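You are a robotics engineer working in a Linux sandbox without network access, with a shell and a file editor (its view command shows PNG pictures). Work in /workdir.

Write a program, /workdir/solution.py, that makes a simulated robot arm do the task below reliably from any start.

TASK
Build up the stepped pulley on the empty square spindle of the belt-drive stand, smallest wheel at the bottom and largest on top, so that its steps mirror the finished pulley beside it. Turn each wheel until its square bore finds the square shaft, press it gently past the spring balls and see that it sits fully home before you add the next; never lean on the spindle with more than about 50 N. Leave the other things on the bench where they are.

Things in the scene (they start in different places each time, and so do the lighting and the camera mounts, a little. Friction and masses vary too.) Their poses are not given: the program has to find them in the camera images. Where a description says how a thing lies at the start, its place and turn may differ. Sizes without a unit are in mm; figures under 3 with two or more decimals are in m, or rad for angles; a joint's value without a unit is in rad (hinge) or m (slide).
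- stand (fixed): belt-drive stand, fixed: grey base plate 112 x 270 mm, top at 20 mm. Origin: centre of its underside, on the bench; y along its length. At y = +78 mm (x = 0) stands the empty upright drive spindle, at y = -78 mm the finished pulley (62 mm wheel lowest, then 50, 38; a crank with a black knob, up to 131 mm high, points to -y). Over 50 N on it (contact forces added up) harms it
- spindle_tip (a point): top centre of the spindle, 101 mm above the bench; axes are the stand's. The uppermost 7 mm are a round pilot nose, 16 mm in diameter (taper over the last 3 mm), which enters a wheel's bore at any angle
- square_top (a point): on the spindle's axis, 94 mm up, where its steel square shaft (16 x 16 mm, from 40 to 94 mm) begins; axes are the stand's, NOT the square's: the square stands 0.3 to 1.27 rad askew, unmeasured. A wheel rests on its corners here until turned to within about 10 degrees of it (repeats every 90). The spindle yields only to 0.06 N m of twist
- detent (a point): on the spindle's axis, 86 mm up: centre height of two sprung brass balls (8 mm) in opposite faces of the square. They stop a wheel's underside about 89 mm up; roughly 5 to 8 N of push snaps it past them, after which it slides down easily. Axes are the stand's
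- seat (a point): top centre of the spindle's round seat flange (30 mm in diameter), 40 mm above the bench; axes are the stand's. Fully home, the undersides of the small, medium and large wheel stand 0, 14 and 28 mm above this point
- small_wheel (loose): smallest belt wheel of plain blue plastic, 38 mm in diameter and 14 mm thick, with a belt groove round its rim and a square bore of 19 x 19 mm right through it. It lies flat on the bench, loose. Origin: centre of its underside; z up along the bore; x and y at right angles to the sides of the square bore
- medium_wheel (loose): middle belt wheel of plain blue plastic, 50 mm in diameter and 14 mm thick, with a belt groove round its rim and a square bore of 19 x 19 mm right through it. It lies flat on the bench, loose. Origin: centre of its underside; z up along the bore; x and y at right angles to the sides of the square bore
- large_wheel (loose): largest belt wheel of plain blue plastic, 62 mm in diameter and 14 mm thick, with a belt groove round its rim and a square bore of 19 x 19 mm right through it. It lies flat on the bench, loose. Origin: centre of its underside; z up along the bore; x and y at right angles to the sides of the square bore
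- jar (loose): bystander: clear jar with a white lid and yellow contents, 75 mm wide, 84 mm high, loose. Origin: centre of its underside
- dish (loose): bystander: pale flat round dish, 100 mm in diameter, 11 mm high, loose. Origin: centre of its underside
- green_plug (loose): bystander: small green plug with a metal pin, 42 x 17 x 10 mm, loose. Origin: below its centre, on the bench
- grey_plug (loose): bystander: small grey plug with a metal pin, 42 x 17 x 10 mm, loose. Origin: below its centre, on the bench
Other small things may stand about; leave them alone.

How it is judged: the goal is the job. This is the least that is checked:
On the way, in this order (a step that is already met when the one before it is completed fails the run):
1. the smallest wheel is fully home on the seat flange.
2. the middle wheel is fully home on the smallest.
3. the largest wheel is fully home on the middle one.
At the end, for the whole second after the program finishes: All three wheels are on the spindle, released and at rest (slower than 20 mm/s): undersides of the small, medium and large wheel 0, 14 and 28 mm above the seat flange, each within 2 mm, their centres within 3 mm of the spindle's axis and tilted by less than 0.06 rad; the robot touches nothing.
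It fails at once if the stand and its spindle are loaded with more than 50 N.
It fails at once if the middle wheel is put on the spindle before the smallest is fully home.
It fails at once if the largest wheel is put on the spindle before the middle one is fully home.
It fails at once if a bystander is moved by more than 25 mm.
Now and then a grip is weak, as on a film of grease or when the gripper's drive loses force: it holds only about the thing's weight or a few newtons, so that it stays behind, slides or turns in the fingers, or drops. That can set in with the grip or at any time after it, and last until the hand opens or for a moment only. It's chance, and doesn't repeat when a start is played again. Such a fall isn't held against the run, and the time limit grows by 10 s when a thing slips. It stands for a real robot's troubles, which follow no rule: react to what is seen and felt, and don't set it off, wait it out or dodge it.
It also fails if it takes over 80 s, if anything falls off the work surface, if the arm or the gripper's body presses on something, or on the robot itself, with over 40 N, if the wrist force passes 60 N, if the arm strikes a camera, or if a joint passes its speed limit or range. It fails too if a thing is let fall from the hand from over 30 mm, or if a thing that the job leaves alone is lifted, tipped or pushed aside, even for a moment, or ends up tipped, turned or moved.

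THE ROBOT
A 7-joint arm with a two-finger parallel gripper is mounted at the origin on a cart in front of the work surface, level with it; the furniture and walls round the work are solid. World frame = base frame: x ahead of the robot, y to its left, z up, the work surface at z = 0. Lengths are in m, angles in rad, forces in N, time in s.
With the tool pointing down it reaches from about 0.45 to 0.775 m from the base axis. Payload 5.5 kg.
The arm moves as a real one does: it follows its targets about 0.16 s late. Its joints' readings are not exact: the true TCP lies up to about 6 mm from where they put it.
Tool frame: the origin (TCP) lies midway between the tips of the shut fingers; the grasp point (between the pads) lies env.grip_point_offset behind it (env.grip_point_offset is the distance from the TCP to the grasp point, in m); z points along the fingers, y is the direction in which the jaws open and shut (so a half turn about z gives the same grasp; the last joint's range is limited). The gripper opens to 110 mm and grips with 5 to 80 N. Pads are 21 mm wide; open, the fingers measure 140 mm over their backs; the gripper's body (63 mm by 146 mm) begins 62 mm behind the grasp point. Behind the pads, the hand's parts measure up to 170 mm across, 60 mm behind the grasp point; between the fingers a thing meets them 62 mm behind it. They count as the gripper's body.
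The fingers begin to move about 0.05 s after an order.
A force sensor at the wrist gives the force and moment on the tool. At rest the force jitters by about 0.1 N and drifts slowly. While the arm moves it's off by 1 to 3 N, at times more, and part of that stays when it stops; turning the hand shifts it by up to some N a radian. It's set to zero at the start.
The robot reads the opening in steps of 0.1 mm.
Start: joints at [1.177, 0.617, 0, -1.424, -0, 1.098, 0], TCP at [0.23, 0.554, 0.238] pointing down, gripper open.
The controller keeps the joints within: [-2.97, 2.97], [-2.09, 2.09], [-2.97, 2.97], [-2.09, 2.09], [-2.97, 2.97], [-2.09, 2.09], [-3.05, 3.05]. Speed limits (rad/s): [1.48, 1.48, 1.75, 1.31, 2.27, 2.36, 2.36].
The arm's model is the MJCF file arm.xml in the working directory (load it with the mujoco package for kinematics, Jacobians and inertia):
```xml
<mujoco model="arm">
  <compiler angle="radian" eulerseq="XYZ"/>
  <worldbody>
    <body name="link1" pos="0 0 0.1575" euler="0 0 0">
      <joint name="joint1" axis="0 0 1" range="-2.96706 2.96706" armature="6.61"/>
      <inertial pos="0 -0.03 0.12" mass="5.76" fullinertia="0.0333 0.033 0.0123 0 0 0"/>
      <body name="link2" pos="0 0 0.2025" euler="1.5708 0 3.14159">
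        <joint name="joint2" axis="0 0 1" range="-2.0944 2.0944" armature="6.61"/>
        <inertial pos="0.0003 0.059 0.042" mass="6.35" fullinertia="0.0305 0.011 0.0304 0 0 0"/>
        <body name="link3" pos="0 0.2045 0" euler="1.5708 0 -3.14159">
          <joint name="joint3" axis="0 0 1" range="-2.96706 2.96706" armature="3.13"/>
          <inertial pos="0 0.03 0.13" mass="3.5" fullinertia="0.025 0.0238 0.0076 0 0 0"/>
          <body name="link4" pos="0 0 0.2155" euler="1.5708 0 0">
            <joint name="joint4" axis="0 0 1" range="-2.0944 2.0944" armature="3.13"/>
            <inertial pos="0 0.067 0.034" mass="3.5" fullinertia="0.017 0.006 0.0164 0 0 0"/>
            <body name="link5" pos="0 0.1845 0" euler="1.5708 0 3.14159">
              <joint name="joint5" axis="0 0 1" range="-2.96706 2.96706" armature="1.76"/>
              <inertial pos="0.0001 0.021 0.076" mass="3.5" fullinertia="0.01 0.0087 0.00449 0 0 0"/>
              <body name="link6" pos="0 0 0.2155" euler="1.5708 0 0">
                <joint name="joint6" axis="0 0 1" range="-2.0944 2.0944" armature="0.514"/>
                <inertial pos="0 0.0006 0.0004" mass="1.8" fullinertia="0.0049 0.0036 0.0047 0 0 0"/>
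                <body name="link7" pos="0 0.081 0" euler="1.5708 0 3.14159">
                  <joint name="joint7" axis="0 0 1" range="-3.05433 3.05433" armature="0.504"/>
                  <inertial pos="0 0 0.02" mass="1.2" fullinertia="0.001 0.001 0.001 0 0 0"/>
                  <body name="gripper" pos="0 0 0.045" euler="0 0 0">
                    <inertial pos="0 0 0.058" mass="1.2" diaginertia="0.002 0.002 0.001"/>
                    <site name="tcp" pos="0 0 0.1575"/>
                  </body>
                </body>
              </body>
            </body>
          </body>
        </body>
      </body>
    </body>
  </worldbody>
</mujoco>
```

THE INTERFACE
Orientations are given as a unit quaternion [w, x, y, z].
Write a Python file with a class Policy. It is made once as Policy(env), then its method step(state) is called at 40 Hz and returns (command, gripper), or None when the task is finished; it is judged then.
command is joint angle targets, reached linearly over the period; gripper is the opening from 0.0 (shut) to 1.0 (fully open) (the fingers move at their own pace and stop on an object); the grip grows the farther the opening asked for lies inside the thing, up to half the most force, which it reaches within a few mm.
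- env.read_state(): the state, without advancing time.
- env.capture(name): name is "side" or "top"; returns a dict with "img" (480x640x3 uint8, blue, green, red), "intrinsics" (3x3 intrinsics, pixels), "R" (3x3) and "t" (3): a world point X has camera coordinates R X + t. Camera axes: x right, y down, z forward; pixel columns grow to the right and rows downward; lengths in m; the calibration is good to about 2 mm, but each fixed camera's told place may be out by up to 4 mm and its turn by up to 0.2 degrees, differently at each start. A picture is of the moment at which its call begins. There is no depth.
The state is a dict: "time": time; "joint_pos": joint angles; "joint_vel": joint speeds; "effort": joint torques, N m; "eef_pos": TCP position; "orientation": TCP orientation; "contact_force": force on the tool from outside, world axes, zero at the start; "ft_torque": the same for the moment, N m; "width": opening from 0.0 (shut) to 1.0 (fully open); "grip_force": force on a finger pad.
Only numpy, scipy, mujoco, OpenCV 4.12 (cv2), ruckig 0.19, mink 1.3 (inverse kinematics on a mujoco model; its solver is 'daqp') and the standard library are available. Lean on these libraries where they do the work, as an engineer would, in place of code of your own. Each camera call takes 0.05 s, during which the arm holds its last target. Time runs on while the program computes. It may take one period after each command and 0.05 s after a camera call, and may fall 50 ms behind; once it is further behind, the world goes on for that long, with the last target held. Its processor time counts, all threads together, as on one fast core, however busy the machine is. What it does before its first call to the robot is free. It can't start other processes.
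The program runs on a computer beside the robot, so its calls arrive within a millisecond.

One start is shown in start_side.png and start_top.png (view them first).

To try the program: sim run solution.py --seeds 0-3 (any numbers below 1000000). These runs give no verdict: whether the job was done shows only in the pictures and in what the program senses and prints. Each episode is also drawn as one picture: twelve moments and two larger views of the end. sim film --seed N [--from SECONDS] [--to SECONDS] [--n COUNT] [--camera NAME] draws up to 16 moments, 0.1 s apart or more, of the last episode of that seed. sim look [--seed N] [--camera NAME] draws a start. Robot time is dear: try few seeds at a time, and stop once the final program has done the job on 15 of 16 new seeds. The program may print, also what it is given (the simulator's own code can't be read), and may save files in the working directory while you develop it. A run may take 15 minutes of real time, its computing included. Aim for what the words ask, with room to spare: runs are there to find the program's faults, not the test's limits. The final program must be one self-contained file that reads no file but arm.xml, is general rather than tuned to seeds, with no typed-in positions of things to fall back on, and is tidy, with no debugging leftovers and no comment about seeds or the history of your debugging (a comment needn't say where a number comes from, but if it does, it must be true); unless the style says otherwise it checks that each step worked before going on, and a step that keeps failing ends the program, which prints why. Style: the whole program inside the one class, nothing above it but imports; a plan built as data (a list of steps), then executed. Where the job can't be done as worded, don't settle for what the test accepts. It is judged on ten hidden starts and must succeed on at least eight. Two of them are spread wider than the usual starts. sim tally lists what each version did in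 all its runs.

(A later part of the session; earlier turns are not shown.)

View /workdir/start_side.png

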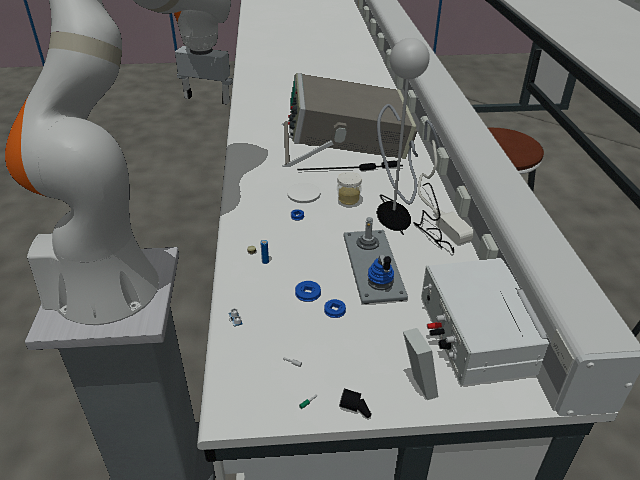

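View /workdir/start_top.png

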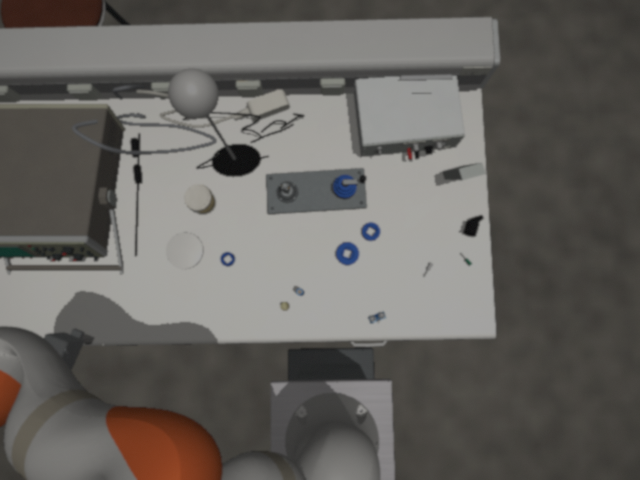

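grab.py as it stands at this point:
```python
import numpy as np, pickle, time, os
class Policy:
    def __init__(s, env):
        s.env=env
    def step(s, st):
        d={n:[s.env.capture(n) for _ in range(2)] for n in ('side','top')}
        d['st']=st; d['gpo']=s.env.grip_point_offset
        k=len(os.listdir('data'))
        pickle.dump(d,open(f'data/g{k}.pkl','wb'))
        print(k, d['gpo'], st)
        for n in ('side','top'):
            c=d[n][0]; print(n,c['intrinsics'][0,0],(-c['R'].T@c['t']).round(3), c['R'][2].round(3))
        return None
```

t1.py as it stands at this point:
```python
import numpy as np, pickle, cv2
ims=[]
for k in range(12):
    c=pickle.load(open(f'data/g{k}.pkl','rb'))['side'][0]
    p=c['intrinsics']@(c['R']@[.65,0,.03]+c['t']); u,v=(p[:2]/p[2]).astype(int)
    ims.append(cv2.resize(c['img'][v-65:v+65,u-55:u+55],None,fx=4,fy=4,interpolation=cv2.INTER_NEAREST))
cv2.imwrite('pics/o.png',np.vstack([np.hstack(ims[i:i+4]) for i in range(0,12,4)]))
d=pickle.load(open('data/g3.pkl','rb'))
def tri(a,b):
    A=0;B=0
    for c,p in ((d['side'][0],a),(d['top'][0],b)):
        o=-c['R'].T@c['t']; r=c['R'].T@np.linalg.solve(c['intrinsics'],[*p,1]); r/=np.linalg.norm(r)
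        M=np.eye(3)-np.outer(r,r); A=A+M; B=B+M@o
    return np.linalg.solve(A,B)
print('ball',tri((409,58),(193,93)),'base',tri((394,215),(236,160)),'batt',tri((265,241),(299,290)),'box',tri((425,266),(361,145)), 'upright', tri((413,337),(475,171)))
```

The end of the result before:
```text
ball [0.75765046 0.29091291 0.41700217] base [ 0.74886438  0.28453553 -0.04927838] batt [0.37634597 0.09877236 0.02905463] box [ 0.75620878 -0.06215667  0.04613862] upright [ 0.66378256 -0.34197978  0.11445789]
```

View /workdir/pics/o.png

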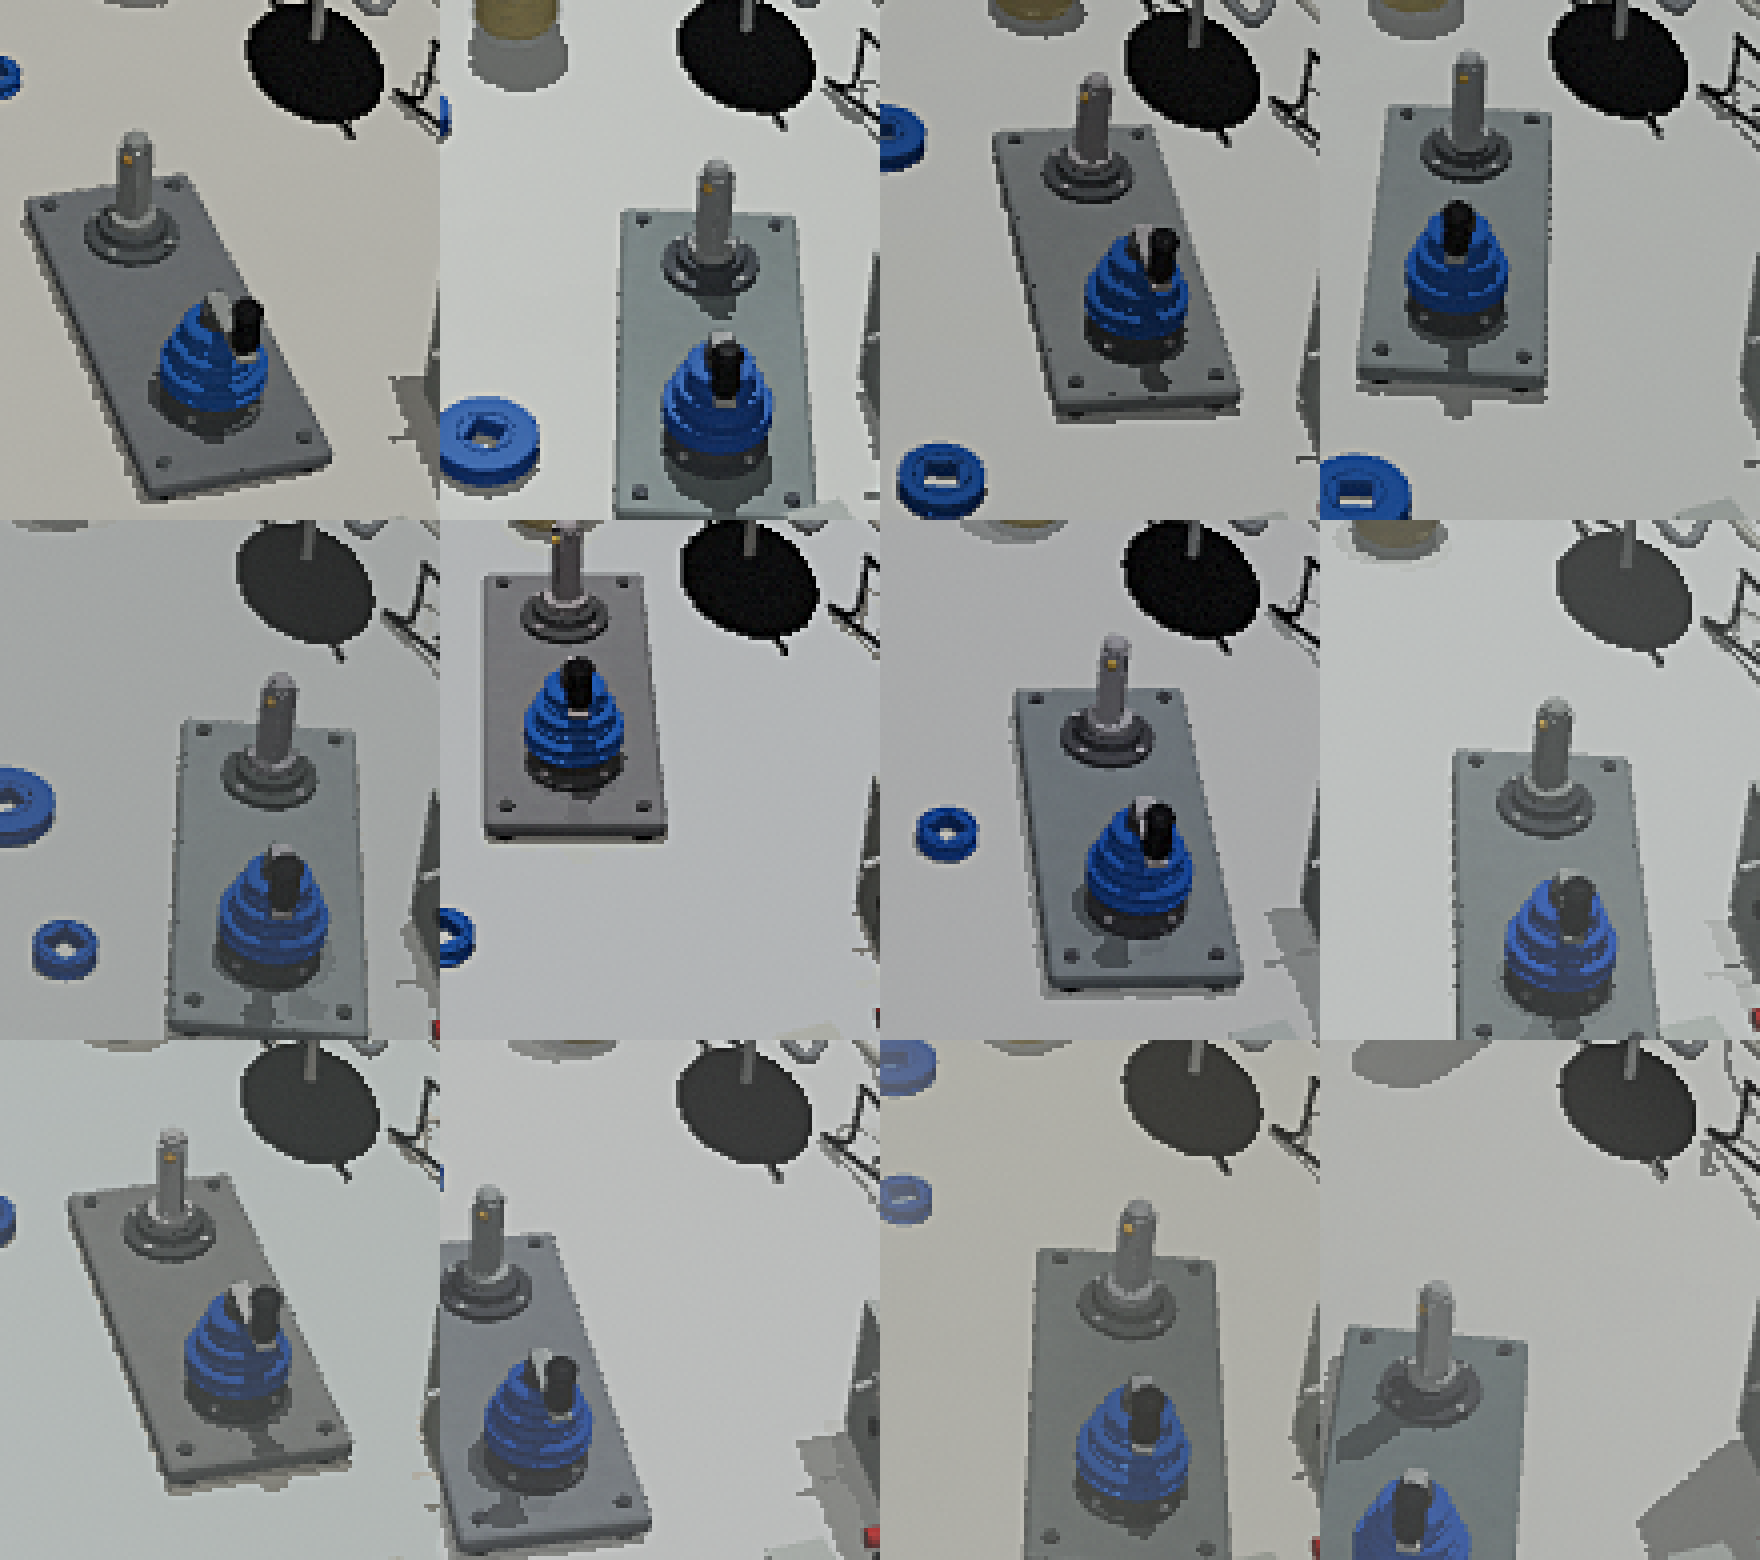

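```bash
cd /workdir; cat > vis.py <<'E'
import cv2
import numpy as np
from scipy import ndimage, optimize


class Vis:
    DIAMETER = {"small": 0.038, "medium": 0.050, "large": 0.062}
    THICK = 0.014
    PLATE_HALF = np.array([0.056, 0.135])
    PLATE_TOP = 0.020
    AXLE_Y = 0.078
    TIP_Z = 0.101
    SEAT_Z = 0.040

    @staticmethod
    def project(cam, points):
        p = (np.asarray(points) @ cam["R"].T + cam["t"]) @ cam["intrinsics"].T
        return p[..., :2] / p[..., 2:]

    @staticmethod
    def on_plane(cam, pixels, z):
        """World x, y at which the rays through the pixels reach height z."""
        pixels = np.asarray(pixels, float)
        rays = np.concatenate([pixels, np.ones_like(pixels[..., :1])], -1)
        rays = rays @ np.linalg.inv(cam["intrinsics"]).T @ cam["R"]
        eye = -cam["R"].T @ cam["t"]
        return eye[:2] + rays[..., :2] * (z - eye[2]) / rays[..., 2:]

    @staticmethod
    def at_height(xy, z):
        xy = np.asarray(xy, float)
        return np.concatenate([xy, np.full_like(xy[..., :1], z)], -1)

    @staticmethod
    def turned(xy, angle):
        c, s = np.cos(angle), np.sin(angle)
        return np.asarray(xy) @ np.array([[c, s], [-s, c]])

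    @staticmethod
    def sample(image, pixels):
        return ndimage.map_coordinates(image, [pixels[..., 1], pixels[..., 0]], order=1, mode="nearest")

    def blue_blobs(self, cam):
        """Patches of blue plastic, each with its outer outline in pixels."""
        img = cam["img"].astype(np.float32)
        blue = img[..., 0] - img[..., 2]
        blue -= np.median(blue[200:320:4, 240:400:4])
        mask = (blue > 30) & (img[..., 0] - img[..., 1] > 0.3 * blue)
        labels, _ = ndimage.label(mask, np.ones((3, 3)))
        blobs = []
        for index, box in enumerate(ndimage.find_objects(labels), 1):
            patch = labels[box] == index
            if not 25 < patch.sum() < 3000:
                continue
            patch &= blue[box] > 0.4 * np.percentile(blue[box][patch], 80)
            filled = np.pad(ndimage.binary_fill_holes(patch), 1)
            across = np.argwhere(filled[:, 1:] != filled[:, :-1]) + [0, 0.5]
            down = np.argwhere(filled[1:] != filled[:-1]) + [0.5, 0]
            corner = np.array([box[1].start, box[0].start]) - 1
            blobs.append({"outline": np.vstack([across, down])[:, ::-1] + corner,
                          "centre": np.argwhere(filled).mean(0)[::-1] + corner,
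                          "area": filled.sum(), "hole": filled.sum() - patch.sum()})
        return blobs

    def outline_gap(self, cam, outline, xy, z, diameter):
        """How far each outline point lies outside the silhouette of a flat wheel, in pixels."""
        angles = np.linspace(0, 2 * np.pi, 48, endpoint=False)
        circle = np.column_stack([np.cos(angles), np.sin(angles)])
        rim = xy + circle * diameter / 2
        hull = self.project(cam, np.vstack([self.at_height(rim, z), self.at_height(rim, z + self.THICK)]))
        return (outline @ circle.T - (hull @ circle.T).max(0)).max(1)

    def fit_wheel(self, cam, outline, guess, z, diameter):
        """Centre of a wheel whose underside is at height z, and the outline's distances from it."""
        def gaps(mm):
            return self.outline_gap(cam, outline, guess + mm / 1000, z, diameter)
        mm = np.zeros(2)
        for scale in (1.5, 0.5):
            mm = optimize.least_squares(gaps, mm, loss="cauchy", f_scale=scale, xtol=1e-3, ftol=1e-4).x
        return guess + mm / 1000, gaps(mm)

    def plate_edge(self, pose, inset=0.0):
        """Points round the top face of the base plate at pose (x, y, turn)."""
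        hx, hy = self.PLATE_HALF - inset
        long, short = np.linspace(-0.93, 0.93, 40) * hy, np.linspace(-0.85, 0.85, 24) * hx
        local = np.vstack([np.column_stack([np.full(40, s * hx), long]) for s in (-1, 1)]
                          + [np.column_stack([short, np.full(24, s * hy)]) for s in (-1, 1)])
        return self.at_height(pose[:2] + self.turned(local, pose[2]), self.PLATE_TOP)

    def plate_score(self, cam, grey, pose, band):
        """Contrast across the plate's outline, less any unevenness just inside it."""
        outer, inner, deep = (self.sample(grey, self.project(cam, self.plate_edge(pose, k * band)))
                              for k in (-1, 1, 3))
        return np.mean(np.sqrt(np.abs(outer - inner) + 4) - np.sqrt(np.abs(inner - deep) + 4))

    def fit_plate(self, cam, grey, guesses, band):
        unit = np.array([0.001, 0.001, 0.01])
        start = max(guesses, key=lambda pose: self.plate_score(cam, grey, pose, band))
        fit = optimize.minimize(lambda d: -self.plate_score(cam, grey, start + d * unit, band), np.zeros(3),
                                method="Nelder-Mead",
                                options={"initial_simplex": np.vstack([np.zeros(3), 1.5 * np.eye(3)]),
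                                         "xatol": 0.05, "fatol": 0.01})
        return start + fit.x * unit, -fit.fun
E
cat > t2.py <<'E'
from vis import *
import pickle,time
v=Vis(); ims=[]
np.set_printoptions(precision=1,suppress=True,linewidth=200)
for k in range(12):
    d=pickle.load(open(f'data/g{k}.pkl','rb')); top,side=d['top'][0],d['side'][0]
    t0=time.process_time()
    bl=[b for b in v.blue_blobs(top)]
    sb=v.blue_blobs(side)
    best=None
    print('---',k)
    for b in bl:
        xy=v.on_plane(top,b['centre'],.007)
        dia=2*np.linalg.norm(v.on_plane(top,b['outline'],.01)-xy,axis=1)
        s=''
        if dia.mean()>.03 and b['hole']>5:
            D=min(v.DIAMETER.values(),key=lambda D:abs(D-dia.mean()+.002))
            p,g=v.fit_wheel(top,b['outline'],xy,0,D)
            u=v.project(side,[*p,.007]); b2=min(sb,key=lambda b:np.linalg.norm(b['centre']-u))
            q,g2=v.fit_wheel(side,b2['outline'],p,0,D)
            s=f'{D} side-top {(q-p)*1000} gaps {g.mean():.2f} {g.std():.2f} | {g2.mean():.2f} {g2.std():.2f}'
        print(xy*1000,round(dia.mean()*1000,1),round(dia.std()*1000,1),b['area'],b['hole'],s)
    t1=time.process_time()
    b=max([b for b in bl if b['area']>200],key=lambda b:b['area']*(b['hole']<5))
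    grey=top['img'].astype('f4').mean(2)
    gs=[]
    for b in bl:
      if b['area']>200:
        c=v.on_plane(top,b['centre'],.055)
        gs+=[np.array([*(c+v.turned([0,v.AXLE_Y],a)),a]) for a in np.arange(-np.pi,np.pi,.06)]
    P,s1=v.fit_plate(top,grey,gs,.008); P,s2=v.fit_plate(top,grey,[P],.004)
    grey=ndimage.gaussian_filter(side['img'].astype('f4').mean(2),.6)
    Q,s3=v.fit_plate(side,grey,[P+[dx,dy,0] for dx in np.arange(-.012,.0121,.003) for dy in np.arange(-.021,.0211,.003)],.004)
    Q2,s4=v.fit_plate(side,grey,[Q],.0025)
    print('plate',P*1000,(Q-P)*1000,(Q2-P)*1000,np.array([s1,s2,s3,s4]),'t %.2f %.2f'%(t1-t0,time.process_time()-t1))
    Q=Q2
    pc=Q[:2]+v.turned([0,-v.AXLE_Y],Q[2]); u=v.project(side,[*pc,.06]); b2=min(sb,key=lambda b:np.linalg.norm(b['centre']-u))
    o=b2['outline']; o=o[o[:,1]>v.project(side,[*pc,.05])[1]]
    q,g=v.fit_wheel(side,o,pc,.04,.062); print('pulley-plate',(q-pc)*1000)
    u,w=v.project(side,[*Q[:2],.04]).astype(int)
    im=cv2.resize(side['img'][w-55:w+55,u-45:u+45],None,fx=5,fy=5,interpolation=cv2.INTER_NEAREST)
    sp=Q[:2]+v.turned([0,v.AXLE_Y],Q[2]); a=np.linspace(0,6.28,20)
    pts=np.vstack([v.plate_edge(Q),v.at_height(sp+.008*np.c_[np.cos(a),np.sin(a)],.098)])
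    for p in (v.project(side,pts)-[u-45,w-55]+.5)*5: cv2.circle(im,tuple(p.astype(int)),1,(0,0,255),-1)
    ims.append(im)
cv2.imwrite('pics/o.png',np.vstack([np.hstack(ims[i:i+4]) for i in range(0,12,4)]))
E
python t2.py
```

View /workdir/pics/o.png

```text
--- 0
[ 626.  -103.3] 57.7 17.7 407 0 
[519.7 250.1] 38.0 1.4 159 42 0.038 side-top [ 5.1 -8.9] gaps -0.31 0.25 | -0.35 0.26
[453.7 115.6] 61.2 1.3 417 49 0.062 side-top [ 5.5 -7.8] gaps -0.29 0.25 | -0.38 0.25
[ 396.7 -197.1] 49.6 1.6 275 48 0.05 side-top [ 5.1 -7.3] gaps -0.34 0.23 | -0.41 0.24
plate [601.9 -23.8 186.3] [  5.9 -13.4 -11.9] [  3.5 -13.2  -7.6] [5.5 4.8 3.8 2.9] t 0.03 0.12
pulley-plate [6.1 4.4]
--- 1
[ 665.1 -153.9] 57.3 16.1 367 0 
[ 529.6 -125.6] 61.5 1.5 398 45 0.062 side-top [-1.6  5.5] gaps -0.32 0.28 | -0.32 0.31
[513.4 197.6] 50.1 1.5 264 42 0.05 side-top [-2.8  6.2] gaps -0.23 0.27 | -0.37 0.30
[435.5 139.4] 38.0 1.6 154 42 0.038 side-top [-3.1  5.8] gaps -0.16 0.25 | -0.39 0.29
plate [ 666.6  -78.5 -169.3] [ 0.8  6.7 -0.1] [0.6 7.8 1.2] [5.  4.5 4.4 3.5] t 0.03 0.12
pulley-plate [2.1 1.7]
--- 2
[665.8 -51.3] 57.1 16.5 366 0 
[ 533.5 -161.3] 49.3 1.5 258 48 0.05 side-top [1.4 1.2] gaps -0.39 0.28 | -0.53 0.27
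[521.7 170.1] 61.2 1.5 398 49 0.062 side-top [ 2.  -2.3] gaps -0.38 0.23 | -0.49 0.31
[468.4 105.8] 36.5 1.5 143 48 0.038 side-top [ 2.4 -1.5] gaps -0.42 0.25 | -0.51 0.29
plate [653.9  25.4  26.6] [  2.4 -18.2   3.2] [  1.3 -21.1   3. ] [5.2 4.5 3.6 3.2] t 0.02 0.12
pulley-plate [ 3.6 22.2]
--- 3
[601.3 -23.8] 56.7 17.3 380 0 
[ 517.5 -169.5] 61.1 1.6 408 47 0.062 side-top [-4.3  1.9] gaps -0.46 0.25 | -0.41 0.29
[483.4  23.5] 49.2 1.4 267 51 0.05 side-top [-4.8  1.4] gaps -0.28 0.28 | -0.36 0.28
[426.3 225.8] 37.2 1.5 155 39 0.038 side-top [-5.2  1.7] gaps -0.37 0.27 | -0.43 0.27
plate [ 608.3   51.  -193.2] [-4.1 -0.6  1.1] [-2.7 -0.4  1.3] [4.5 4.3 4.4 3.5] t 0.02 0.12
pulley-plate [0.6 4.1]
--- 4
[ 660.2 -137.5] 56.2 16.4 372 0 
[ 539.2 -113.5] 37.9 1.3 157 42 0.038 side-top [ 2.6 -1.9] gaps -0.26 0.25 | -0.45 0.41
[514.7  15.3] 60.9 1.5 408 51 0.062 side-top [ 2.  -1.1] gaps -0.37 0.26 | -0.50 0.52
[322.3 322.3] 49.1 1.5 281 51 0.05 side-top [ 0.5 -1.4] gaps -0.52 0.27 | -0.51 0.50
plate [ 664.9  -57.9 -172.5] [ 4.1 -6.7  4.8] [ 3.6 -5.5  9.2] [3.4 2.9 3.8 2.9] t 0.02 0.12
pulley-plate [1.8 3.9]
--- 5
[604.2  37.1] 55.8 17.5 353 0 
[ 505.9 -104.3] 36.8 1.3 142 42 0.038 side-top [-1.5  3.1] gaps -0.44 0.21 | -0.52 0.38
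[461.1  52.5] 61.3 1.3 401 48 0.062 side-top [-1.7  4.2] gaps -0.24 0.24 | -0.49 0.27
[372.9 252.1] 49.9 1.5 271 47 0.05 side-top [-2.4  4.8] gaps -0.28 0.25 | -0.41 0.31
plate [602.1 111.5 -86.2] [ 1.4  1.9 -3.2] [1.4 1.  3.6] [4.9 4.2 5.2 4.3] t 0.02 0.12
pulley-plate [0.7 4.7]
--- 6
[ 659.1 -106.2] 56.4 17.5 361 0 
[548.8 -19.5] 36.6 1.4 140 46 0.038 side-top [2.8 4.7] gaps -0.47 0.25 | -0.32 0.31
[433.8 328.8] 50.7 1.7 275 43 0.05 side-top [4.7 4.4] gaps -0.24 0.30 | -0.38 0.25
[ 411.4 -112.3] 61.5 1.3 408 47 0.062 side-top [2.3 5.6] gaps -0.23 0.24 | -0.37 0.28
plate [653.1 -28.5 -49.4] [ 2.7  2.1 -3.2] [3.  2.2 1.1] [2.9 2.2 4.  2.9] t 0.02 0.12
pulley-plate [2.1 4.3]
--- 7
[ 645.1 -168.1] 58.1 16.1 390 0 
[465.4 -86.4] 61.2 1.3 416 52 0.062 side-top [-4.4  5.1] gaps -0.31 0.24 | -0.88 0.94
[443.2 110.4] 36.5 1.2 151 49 0.038 side-top [-4.9  3.3] gaps -0.40 0.22 | -0.84 0.90
[427.5 281.3] 49.9 1.5 284 52 0.05 side-top [-4.6  2.3] gaps -0.31 0.26 | -0.93 0.95
plate [ 645.1  -85.5 -111.2] [-2.9 -3.4 -1.7] [-4.3 -3.4 -1.2] [4.1 3.3 4.6 3.4] t 0.03 0.12
pulley-plate [ 4.8 15.1]
--- 8
[651.6 -63.7] 55.7 16.1 343 0 
[506.7 135.3] 49.1 1.4 258 55 0.05 side-top [ 1.9 -6.3] gaps -0.38 0.25 | -1.26 1.51
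[479.8  18.2] 35.5 1.6 136 54 0.038 side-top [2.4 6.8] gaps -0.60 0.40 | -1.11 1.39
[419.3 289.8] 60.9 1.6 409 53 0.062 side-top [2.5 8.8] gaps -0.51 0.27 | -1.05 1.39
plate [634.7  13.3 112.2] [ 1.5 -8.7  1.5] [ 0.6 -8.3  1.9] [4.7 4.1 3.7 2.5] t 0.03 0.12
pulley-plate [ 6.7 16.8]
--- 9
[ 572.8 -128.6] 57.1 17.2 376 0 
[515.5 170.7] 37.2 1.6 145 42 0.038 side-top [-10.8   3.1] gaps -0.41 0.24 | -0.37 0.40
[ 436.2 -164.2] 61.5 1.4 409 49 0.062 side-top [-9.1  2.6] gaps -0.32 0.30 | -0.43 0.34
[411.9 159.1] 49.4 1.4 264 49 0.05 side-top [-10.6   3.2] gaps -0.28 0.26 | -0.50 0.51
plate [556.2 -48.6 111.5] [-9.2 -2.   5.8] [-9.  -2.3  7.6] [4.  3.  3.4 2.5] t 0.03 0.12
pulley-plate [2.5 4.5]
--- 10
[ 653.4 -154.9] 57.6 17.4 387 0 
[543.8 289.7] 61.8 1.8 403 44 0.062 side-top [-3.   7.9] gaps -0.38 0.26 | -0.29 0.47
[540.4 131.2] 37.3 1.7 146 47 0.038 side-top [-2.   6.8] gaps -0.35 0.26 | -0.43 0.41
[ 468.4 -125.7] 49.8 1.3 262 43 0.05 side-top [-2.   3.6] gaps -0.23 0.24 | -1.33 1.67
plate [ 654.1  -74.1 -143.5] [1.2 0.7 2.8] [-0.   1.  -0.1] [6.  5.2 4.9 4.2] t 0.02 0.12
pulley-plate [1.8 4.1]
--- 11
[ 543.4 -227.2] 57.8 17.0 401 0 
[460.3 -16.2] 49.7 1.5 276 45 0.05 side-top [6.4 5.7] gaps -0.19 0.30 | -0.20 0.27
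[443.9 266.8] 38.3 1.5 164 40 0.038 side-top [5.1 6.5] gaps -0.24 0.25 | -0.14 0.30
[ 380.8 -204.7] 61.6 1.4 432 49 0.062 side-top [6.6 4.5] gaps -0.34 0.26 | -0.20 0.31
plate [ 548.6 -146.6 -184.6] [ 7.6  3.7 -5.4] [ 9.1  1.5 -0.5] [4.6 3.2 3.2 2.4] t 0.02 0.12
pulley-plate [1.3 3.7]
```

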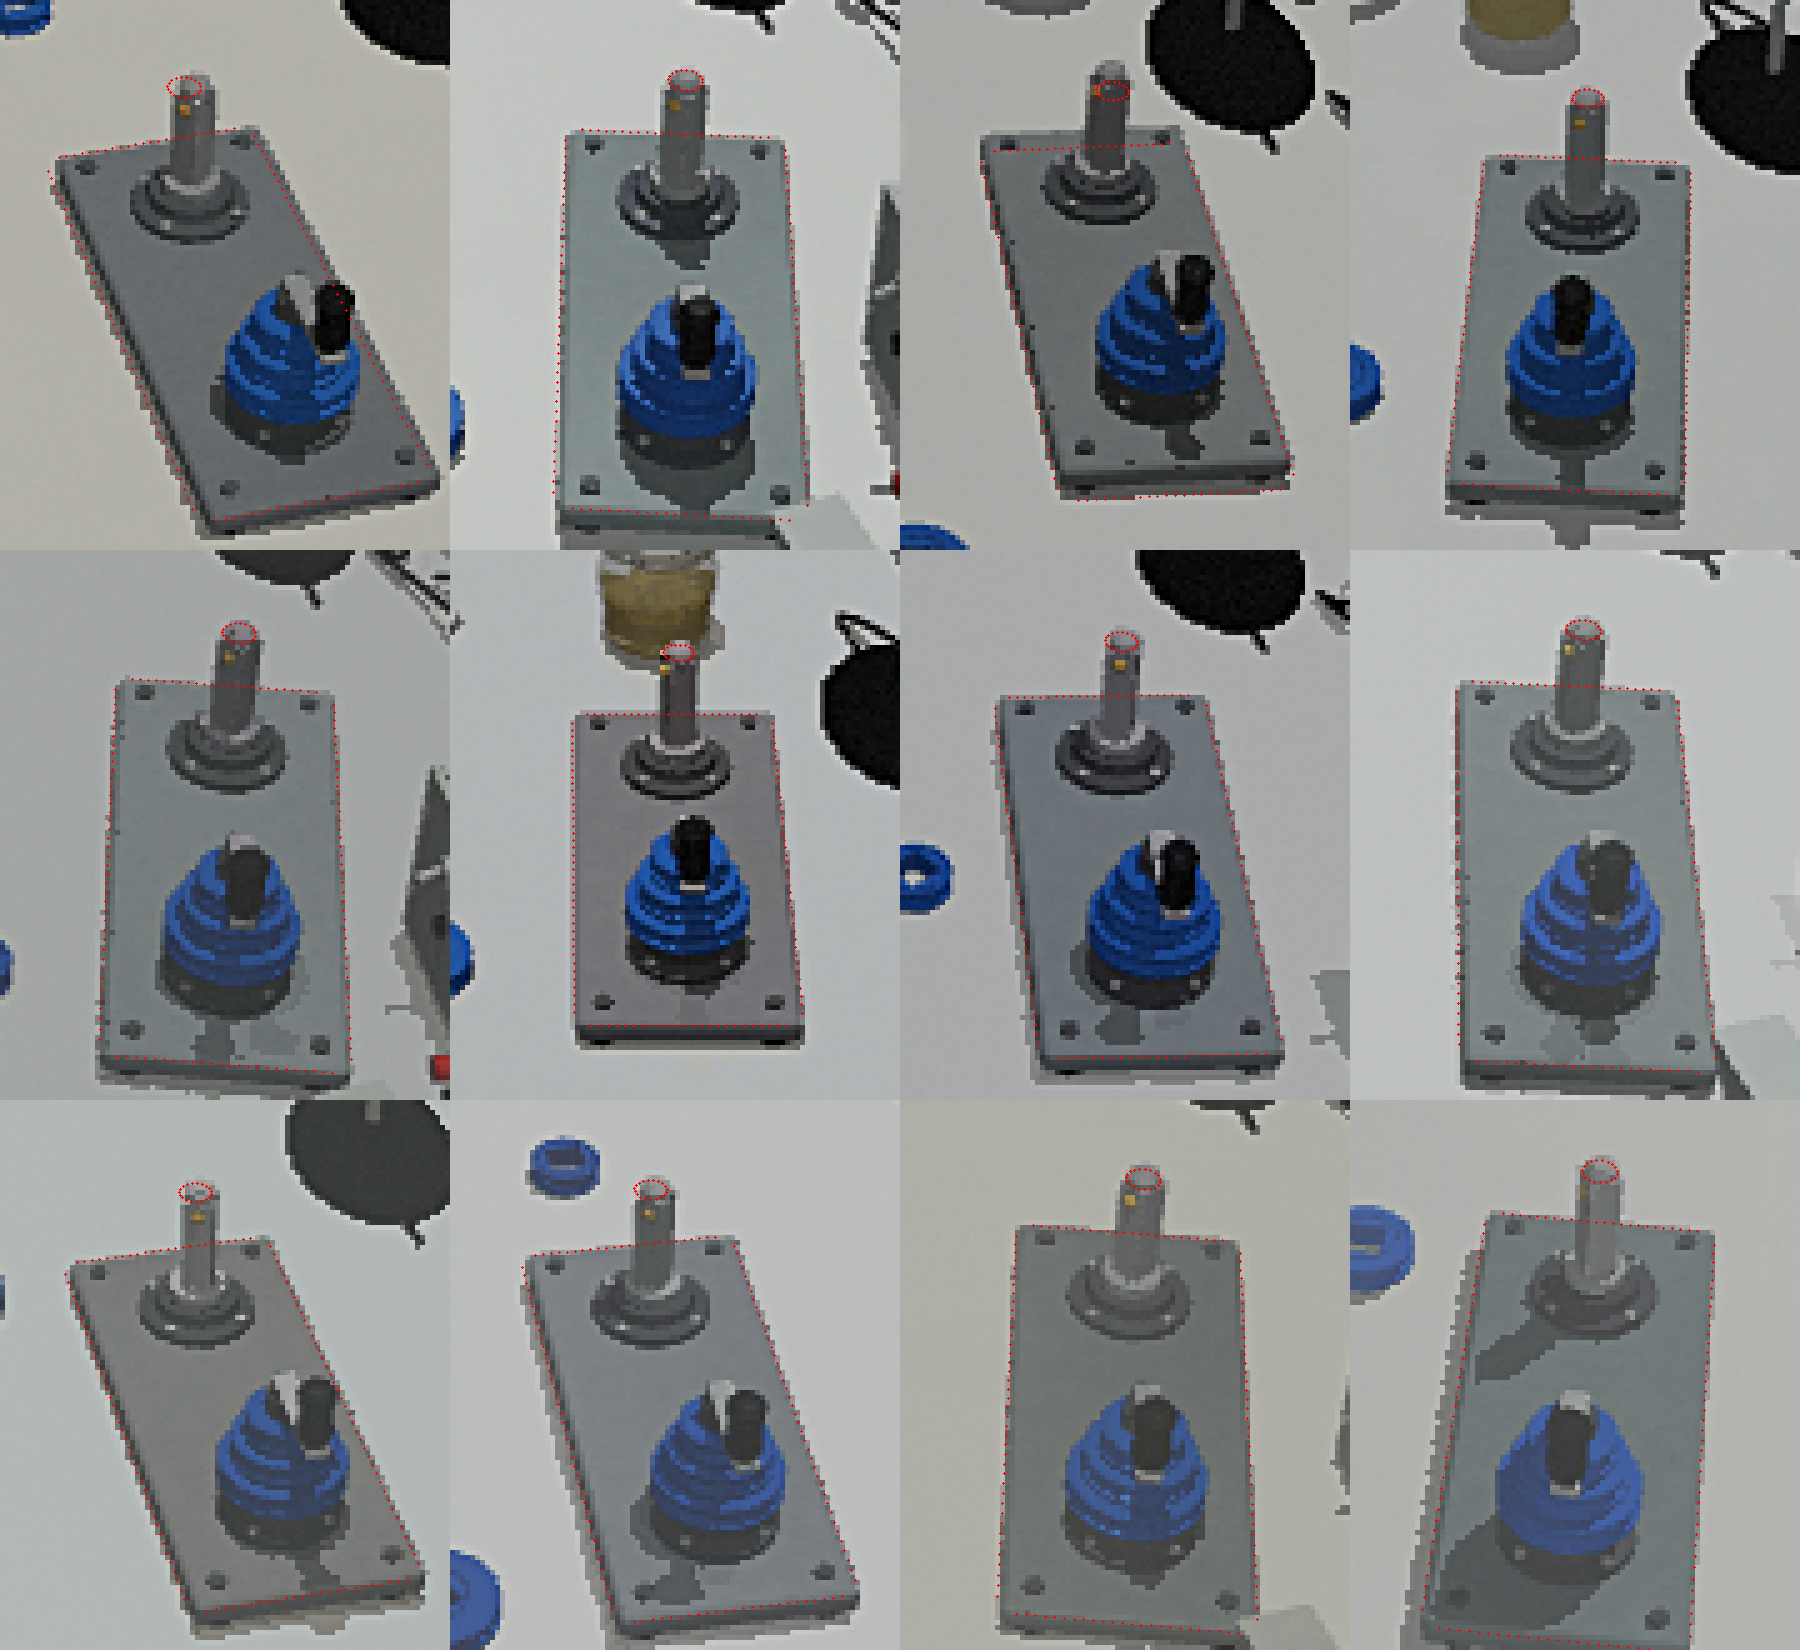

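```bash
cd /workdir; python - <<'E'
s=open('vis.py').read()
i=s.index('    def plate_score')
s=s[:i]+'''    def plate_likeness(self, cam, pose):
        """Per pixel, how well the colour matches that of the plate lying roughly at the pose."""
        img = cam["img"].astype(np.float32)
        u, v = np.rint(self.project(cam, self.plate_edge(pose, 0.016))).astype(int).T
        colour = np.median(img[v.clip(0, 479), u.clip(0, 639)], axis=0)
        off = np.linalg.norm(img - colour, axis=2) / np.linalg.norm(colour)
        return cv2.GaussianBlur(1 / (1 + (off / 0.14) ** 4), (0, 0), 0.6)

    def edge_contrast(self, cam, image, pose, band):
        inner, outer = (self.sample(image, self.project(cam, self.plate_edge(pose, k))) for k in (band, -band))
        return np.mean(inner - outer)

    def fit_plate(self, cam, guesses):
        """Pose of the base plate, and how clearly its outline shows there (0 to 1)."""
        dark = -np.log(cam["img"].mean(2) + 20)
        pose = max(guesses, key=lambda p: self.edge_contrast(cam, dark, p, 0.010))
        like = self.plate_likeness(cam, pose)
        unit = np.array([0.001, 0.001, 0.01])
        for band in (0.010, 0.005, 0.0025):
            simplex = np.vstack([np.zeros(3), 500 * band * np.eye(3)])
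            fit = optimize.minimize(lambda d: -self.edge_contrast(cam, like, pose + d * unit, band), np.zeros(3),
                                    method="Nelder-Mead",
                                    options={"initial_simplex": simplex, "xatol": 20 * band, "fatol": 0.01})
            pose = pose + fit.x * unit
        return pose, self.edge_contrast(cam, like, pose, 0.008)
'''
s=s.replace("def blue_blobs(self, cam):","def blue_blobs(self, cam, blurred=False):").replace("            patch &= blue","            if blurred:\n                patch &= blue").replace("blue > 30","blue > 25")
open('vis.py','w').write(s)
s=open('t2.py').read()
s=s.replace("v.blue_blobs(top)","v.blue_blobs(top,True)")
i=s.index("    P,s1="); j=s.index("    pc=Q")
s=s[:i]+'''    P,s1=v.fit_plate(top,gs); Q,s2=v.fit_plate(side,[P]);  Q2,s3=v.fit_plate(side,[P+[.008,-.01,.02]])
    print('plate',P*1000,(Q-P)*1000,(Q2-Q)*1000,np.array([s1,s2,s3])*100,'t %.2f %.2f'%(t1-t0,time.process_time()-t1))
'''+s[j:]
open('t2.py','w').write(s)
E
python t2.py | cut -c1-130
```

View /workdir/pics/o.png

```text
--- 0
[ 626.  -103.4] 57.8 17.8 409 0 
[519.7 250.3] 38.3 1.5 161 39 0.038 side-top [ 4.9 -9.3] gaps -0.26 0.25 | -0.21 0.19
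[453.7 115.6] 61.2 1.3 417 49 0.062 side-top [ 5.2 -8.6] gaps -0.29 0.25 | -0.11 0.29
[ 396.7 -197.1] 49.6 1.6 275 48 0.05 side-top [ 4.8 -7.5] gaps -0.34 0.23 | -0.12 0.26
plate [603.  -24.6 179.1] [  9.6 -10.9   0.6] [-0.  -0.1  0.3] [92.5 62.5 63. ] t 0.03 0.13
pulley-plate [-1.1  2.1]
--- 1
[ 664.9 -154. ] 58.2 15.6 373 0 
[ 529.6 -125.6] 61.5 1.5 398 45 0.062 side-top [-1.7  5. ] gaps -0.32 0.28 | -0.13 0.28
[513.3 197.6] 50.2 1.4 265 41 0.05 side-top [-2.9  5.9] gaps -0.22 0.26 | -0.07 0.31
[435.4 139.5] 38.3 1.5 157 36 0.038 side-top [-3.4  5.7] gaps -0.09 0.26 | -0.07 0.27
plate [ 667.6  -78.4 -162.1] [ 0.7  7.6 13.3] [ 0.  -0.1 -0.7] [84.4 82.2 81.9] t 0.02 0.14
pulley-plate [-1.   0.6]
--- 2
[665.9 -51.4] 57.0 16.7 369 0 
[ 533.5 -161.3] 49.3 1.5 258 48 0.05 side-top [1. 1.] gaps -0.39 0.28 | -0.34 0.29
[521.7 170.1] 61.2 1.5 398 49 0.062 side-top [ 2.  -2.6] gaps -0.38 0.23 | -0.27 0.25
[468.7 105.9] 37.5 1.6 151 43 0.038 side-top [ 2.2 -1.7] gaps -0.23 0.26 | -0.23 0.26
[ 312.2 -129.7] 18.1 4.7 32 0 
plate [654.3  25.4  32.2] [ 4.2 -1.9  6.8] [ 0.   0.  -0.4] [88.1 83.  83. ] t 0.02 0.14
pulley-plate [-0.9  2.1]
--- 3
[601.3 -23.8] 56.7 17.3 380 0 
[ 517.5 -169.5] 61.1 1.6 408 47 0.062 side-top [-4.2  1.5] gaps -0.46 0.25 | -0.21 0.29
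[483.4  23.5] 49.2 1.4 267 51 0.05 side-top [-5.1  1.1] gaps -0.28 0.28 | -0.18 0.27
[426.2 226. ] 38.0 1.6 161 38 0.038 side-top [-4.9  1. ] gaps -0.24 0.25 | -0.26 0.32
[ 314.  -124.5] 19.7 6.9 33 0 
plate [ 608.4   50.3 -194. ] [-3.8  1.  -0.6] [ 0.1 -0.8 -0.3] [87.4 87.  82.7] t 0.02 0.13
pulley-plate [1.1 1.4]
--- 4
[ 660.3 -137.4] 56.3 16.5 374 0 
[ 539.1 -113.6] 38.1 1.4 159 39 0.038 side-top [ 2.8 -2.3] gaps -0.21 0.23 | -0.25 0.28
[514.7  15.3] 60.9 1.5 408 51 0.062 side-top [ 1.9 -1.3] gaps -0.37 0.26 | -0.31 0.34
[322.3 322.3] 49.1 1.5 281 51 0.05 side-top [-0.5 -1.4] gaps -0.52 0.27 | -0.31 0.36
plate [ 621.4 -213.2 2707.3] [ 34.1  71.7 243.3] [ -26.5  -87.1 -120.5] [13.1 50.8 14.2] t 0.02 0.15
pulley-plate [-13.2 -71.6]
--- 5
[604.2  37.1] 55.8 17.5 353 0 
[ 506.1 -104.6] 37.8 1.5 150 39 0.038 side-top [-1.6  3.4] gaps -0.25 0.26 | -0.17 0.34
[461.1  52.5] 61.3 1.3 401 48 0.062 side-top [-1.7  3.8] gaps -0.24 0.24 | -0.23 0.31
[372.9 252.1] 49.9 1.5 271 47 0.05 side-top [-2.5  4.4] gaps -0.28 0.25 | -0.17 0.28
plate [603.2 111.1 -88.5] [-0.1  1.3  1.3] [0.  0.  0.2] [92.8 90.2 90.1] t 0.02 0.14
pulley-plate [1.5 3.8]
--- 6
[ 659.4 -106.4] 57.8 17.2 381 0 
[549.2 -19.8] 37.9 1.5 150 41 0.038 side-top [2.1 5.2] gaps -0.23 0.27 | -0.20 0.29
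[433.7 328.9] 50.8 1.6 277 43 0.05 side-top [4.4 4. ] gaps -0.21 0.29 | -0.26 0.26
[ 411.4 -112.3] 61.5 1.3 408 47 0.062 side-top [2.3 5.5] gaps -0.23 0.24 | -0.16 0.27
plate [657.5 -28.  -47. ] [ 1.7  2.4 -3.2] [ 0.1  0.  -0.5] [62.7 83.2 82.9] t 0.02 0.13
pulley-plate [-0.7  2.7]
--- 7
[ 645.1 -168.1] 58.1 16.1 390 0 
[465.4 -86.4] 61.2 1.3 416 52 0.062 side-top [-4.8  1.5] gaps -0.31 0.24 | -0.28 0.29
[442.8 110.6] 37.7 1.2 160 44 0.038 side-top [-4.2  0.4] gaps -0.18 0.21 | -0.25 0.35
[427.5 281.3] 49.9 1.5 284 52 0.05 side-top [-4.6  0.4] gaps -0.31 0.26 | -0.25 0.32
plate [ 643.9  -86.7 -108.5] [-1.1 -1.8  5.8] [-0.1  0.   0.4] [85.1 88.  88.3] t 0.02 0.13
pulley-plate [-0.6  3.5]
--- 8
[651.6 -63.7] 55.7 16.1 343 0 
[506.7 135.3] 49.1 1.4 258 55 0.05 side-top [ 1.6 -3.7] gaps -0.38 0.25 | -0.80 0.89
[479.9  18.5] 36.8 1.6 146 48 0.038 side-top [ 2.  -4.4] gaps -0.37 0.27 | -0.36 0.49
[419.3 289.8] 60.9 1.6 409 53 0.062 side-top [ 2.7 -6.2] gaps -0.51 0.27 | -0.36 0.44
plate [634.1  13.4 113.5] [ 4.8 -7.   2.5] [ 0.   0.  -0.2] [87.3 79.9 79.8] t 0.02 0.14
pulley-plate [0.2 4.3]
--- 9
[ 572.8 -128.6] 57.1 17.2 376 0 
[515.4 170.2] 38.3 1.5 154 37 0.038 side-top [-10.8   2.9] gaps -0.19 0.27 | -0.18 0.28
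[ 436.2 -164.2] 61.5 1.4 409 49 0.062 side-top [-9.4  2. ] gaps -0.32 0.30 | -0.31 0.28
[411.8 159. ] 49.8 1.5 268 48 0.05 side-top [-10.8   2.9] gaps -0.21 0.27 | -0.24 0.32
[ 319.5 -123.6] 16.3 3.0 29 0 
plate [560.7 -49.4 112. ] [-9.9 -0.9  6.2] [ 0.3  0.3 -1.6] [80.1 69.  64.4] t 0.03 0.14
pulley-plate [-1.4  3.5]
--- 10
[ 653.4 -154.9] 57.6 17.4 387 0 
[543.8 289.7] 61.8 1.8 403 44 0.062 side-top [-3.6  7.4] gaps -0.38 0.26 | -0.10 0.26
[540.5 131.2] 38.2 1.7 153 40 0.038 side-top [-2.6  6.9] gaps -0.20 0.24 | -0.25 0.32
[ 468.4 -125.7] 49.8 1.3 262 43 0.05 side-top [-1.9  4.4] gaps -0.23 0.24 | -1.28 1.55
[ 312.4 -123. ] 16.6 5.0 27 0 
plate [ 654.9  -74.3 -144.6] [-1.   1.3  7.9] [-0.   0.  -0.1] [93.1 86.2 86.3] t 0.03 0.14
pulley-plate [1.6 3.6]
--- 11
[ 543.4 -227.2] 57.8 17.0 401 0 
[460.3 -16.2] 49.7 1.5 276 45 0.05 side-top [6.3 5.3] gaps -0.19 0.30 | -0.13 0.27
[443.7 266.7] 38.8 1.5 168 36 0.038 side-top [5.2 5.9] gaps -0.16 0.25 | -0.04 0.30
[ 380.8 -204.7] 61.6 1.4 432 49 0.062 side-top [6.5 4.2] gaps -0.34 0.26 | -0.07 0.27
plate [ 546.4 -149.3 -187.5] [13.5  4.7  3.8] [-0.1 -0.   0.2] [72.6 53.1 53.7] t 0.02 0.15
pulley-plate [-0.9  2.8]
```

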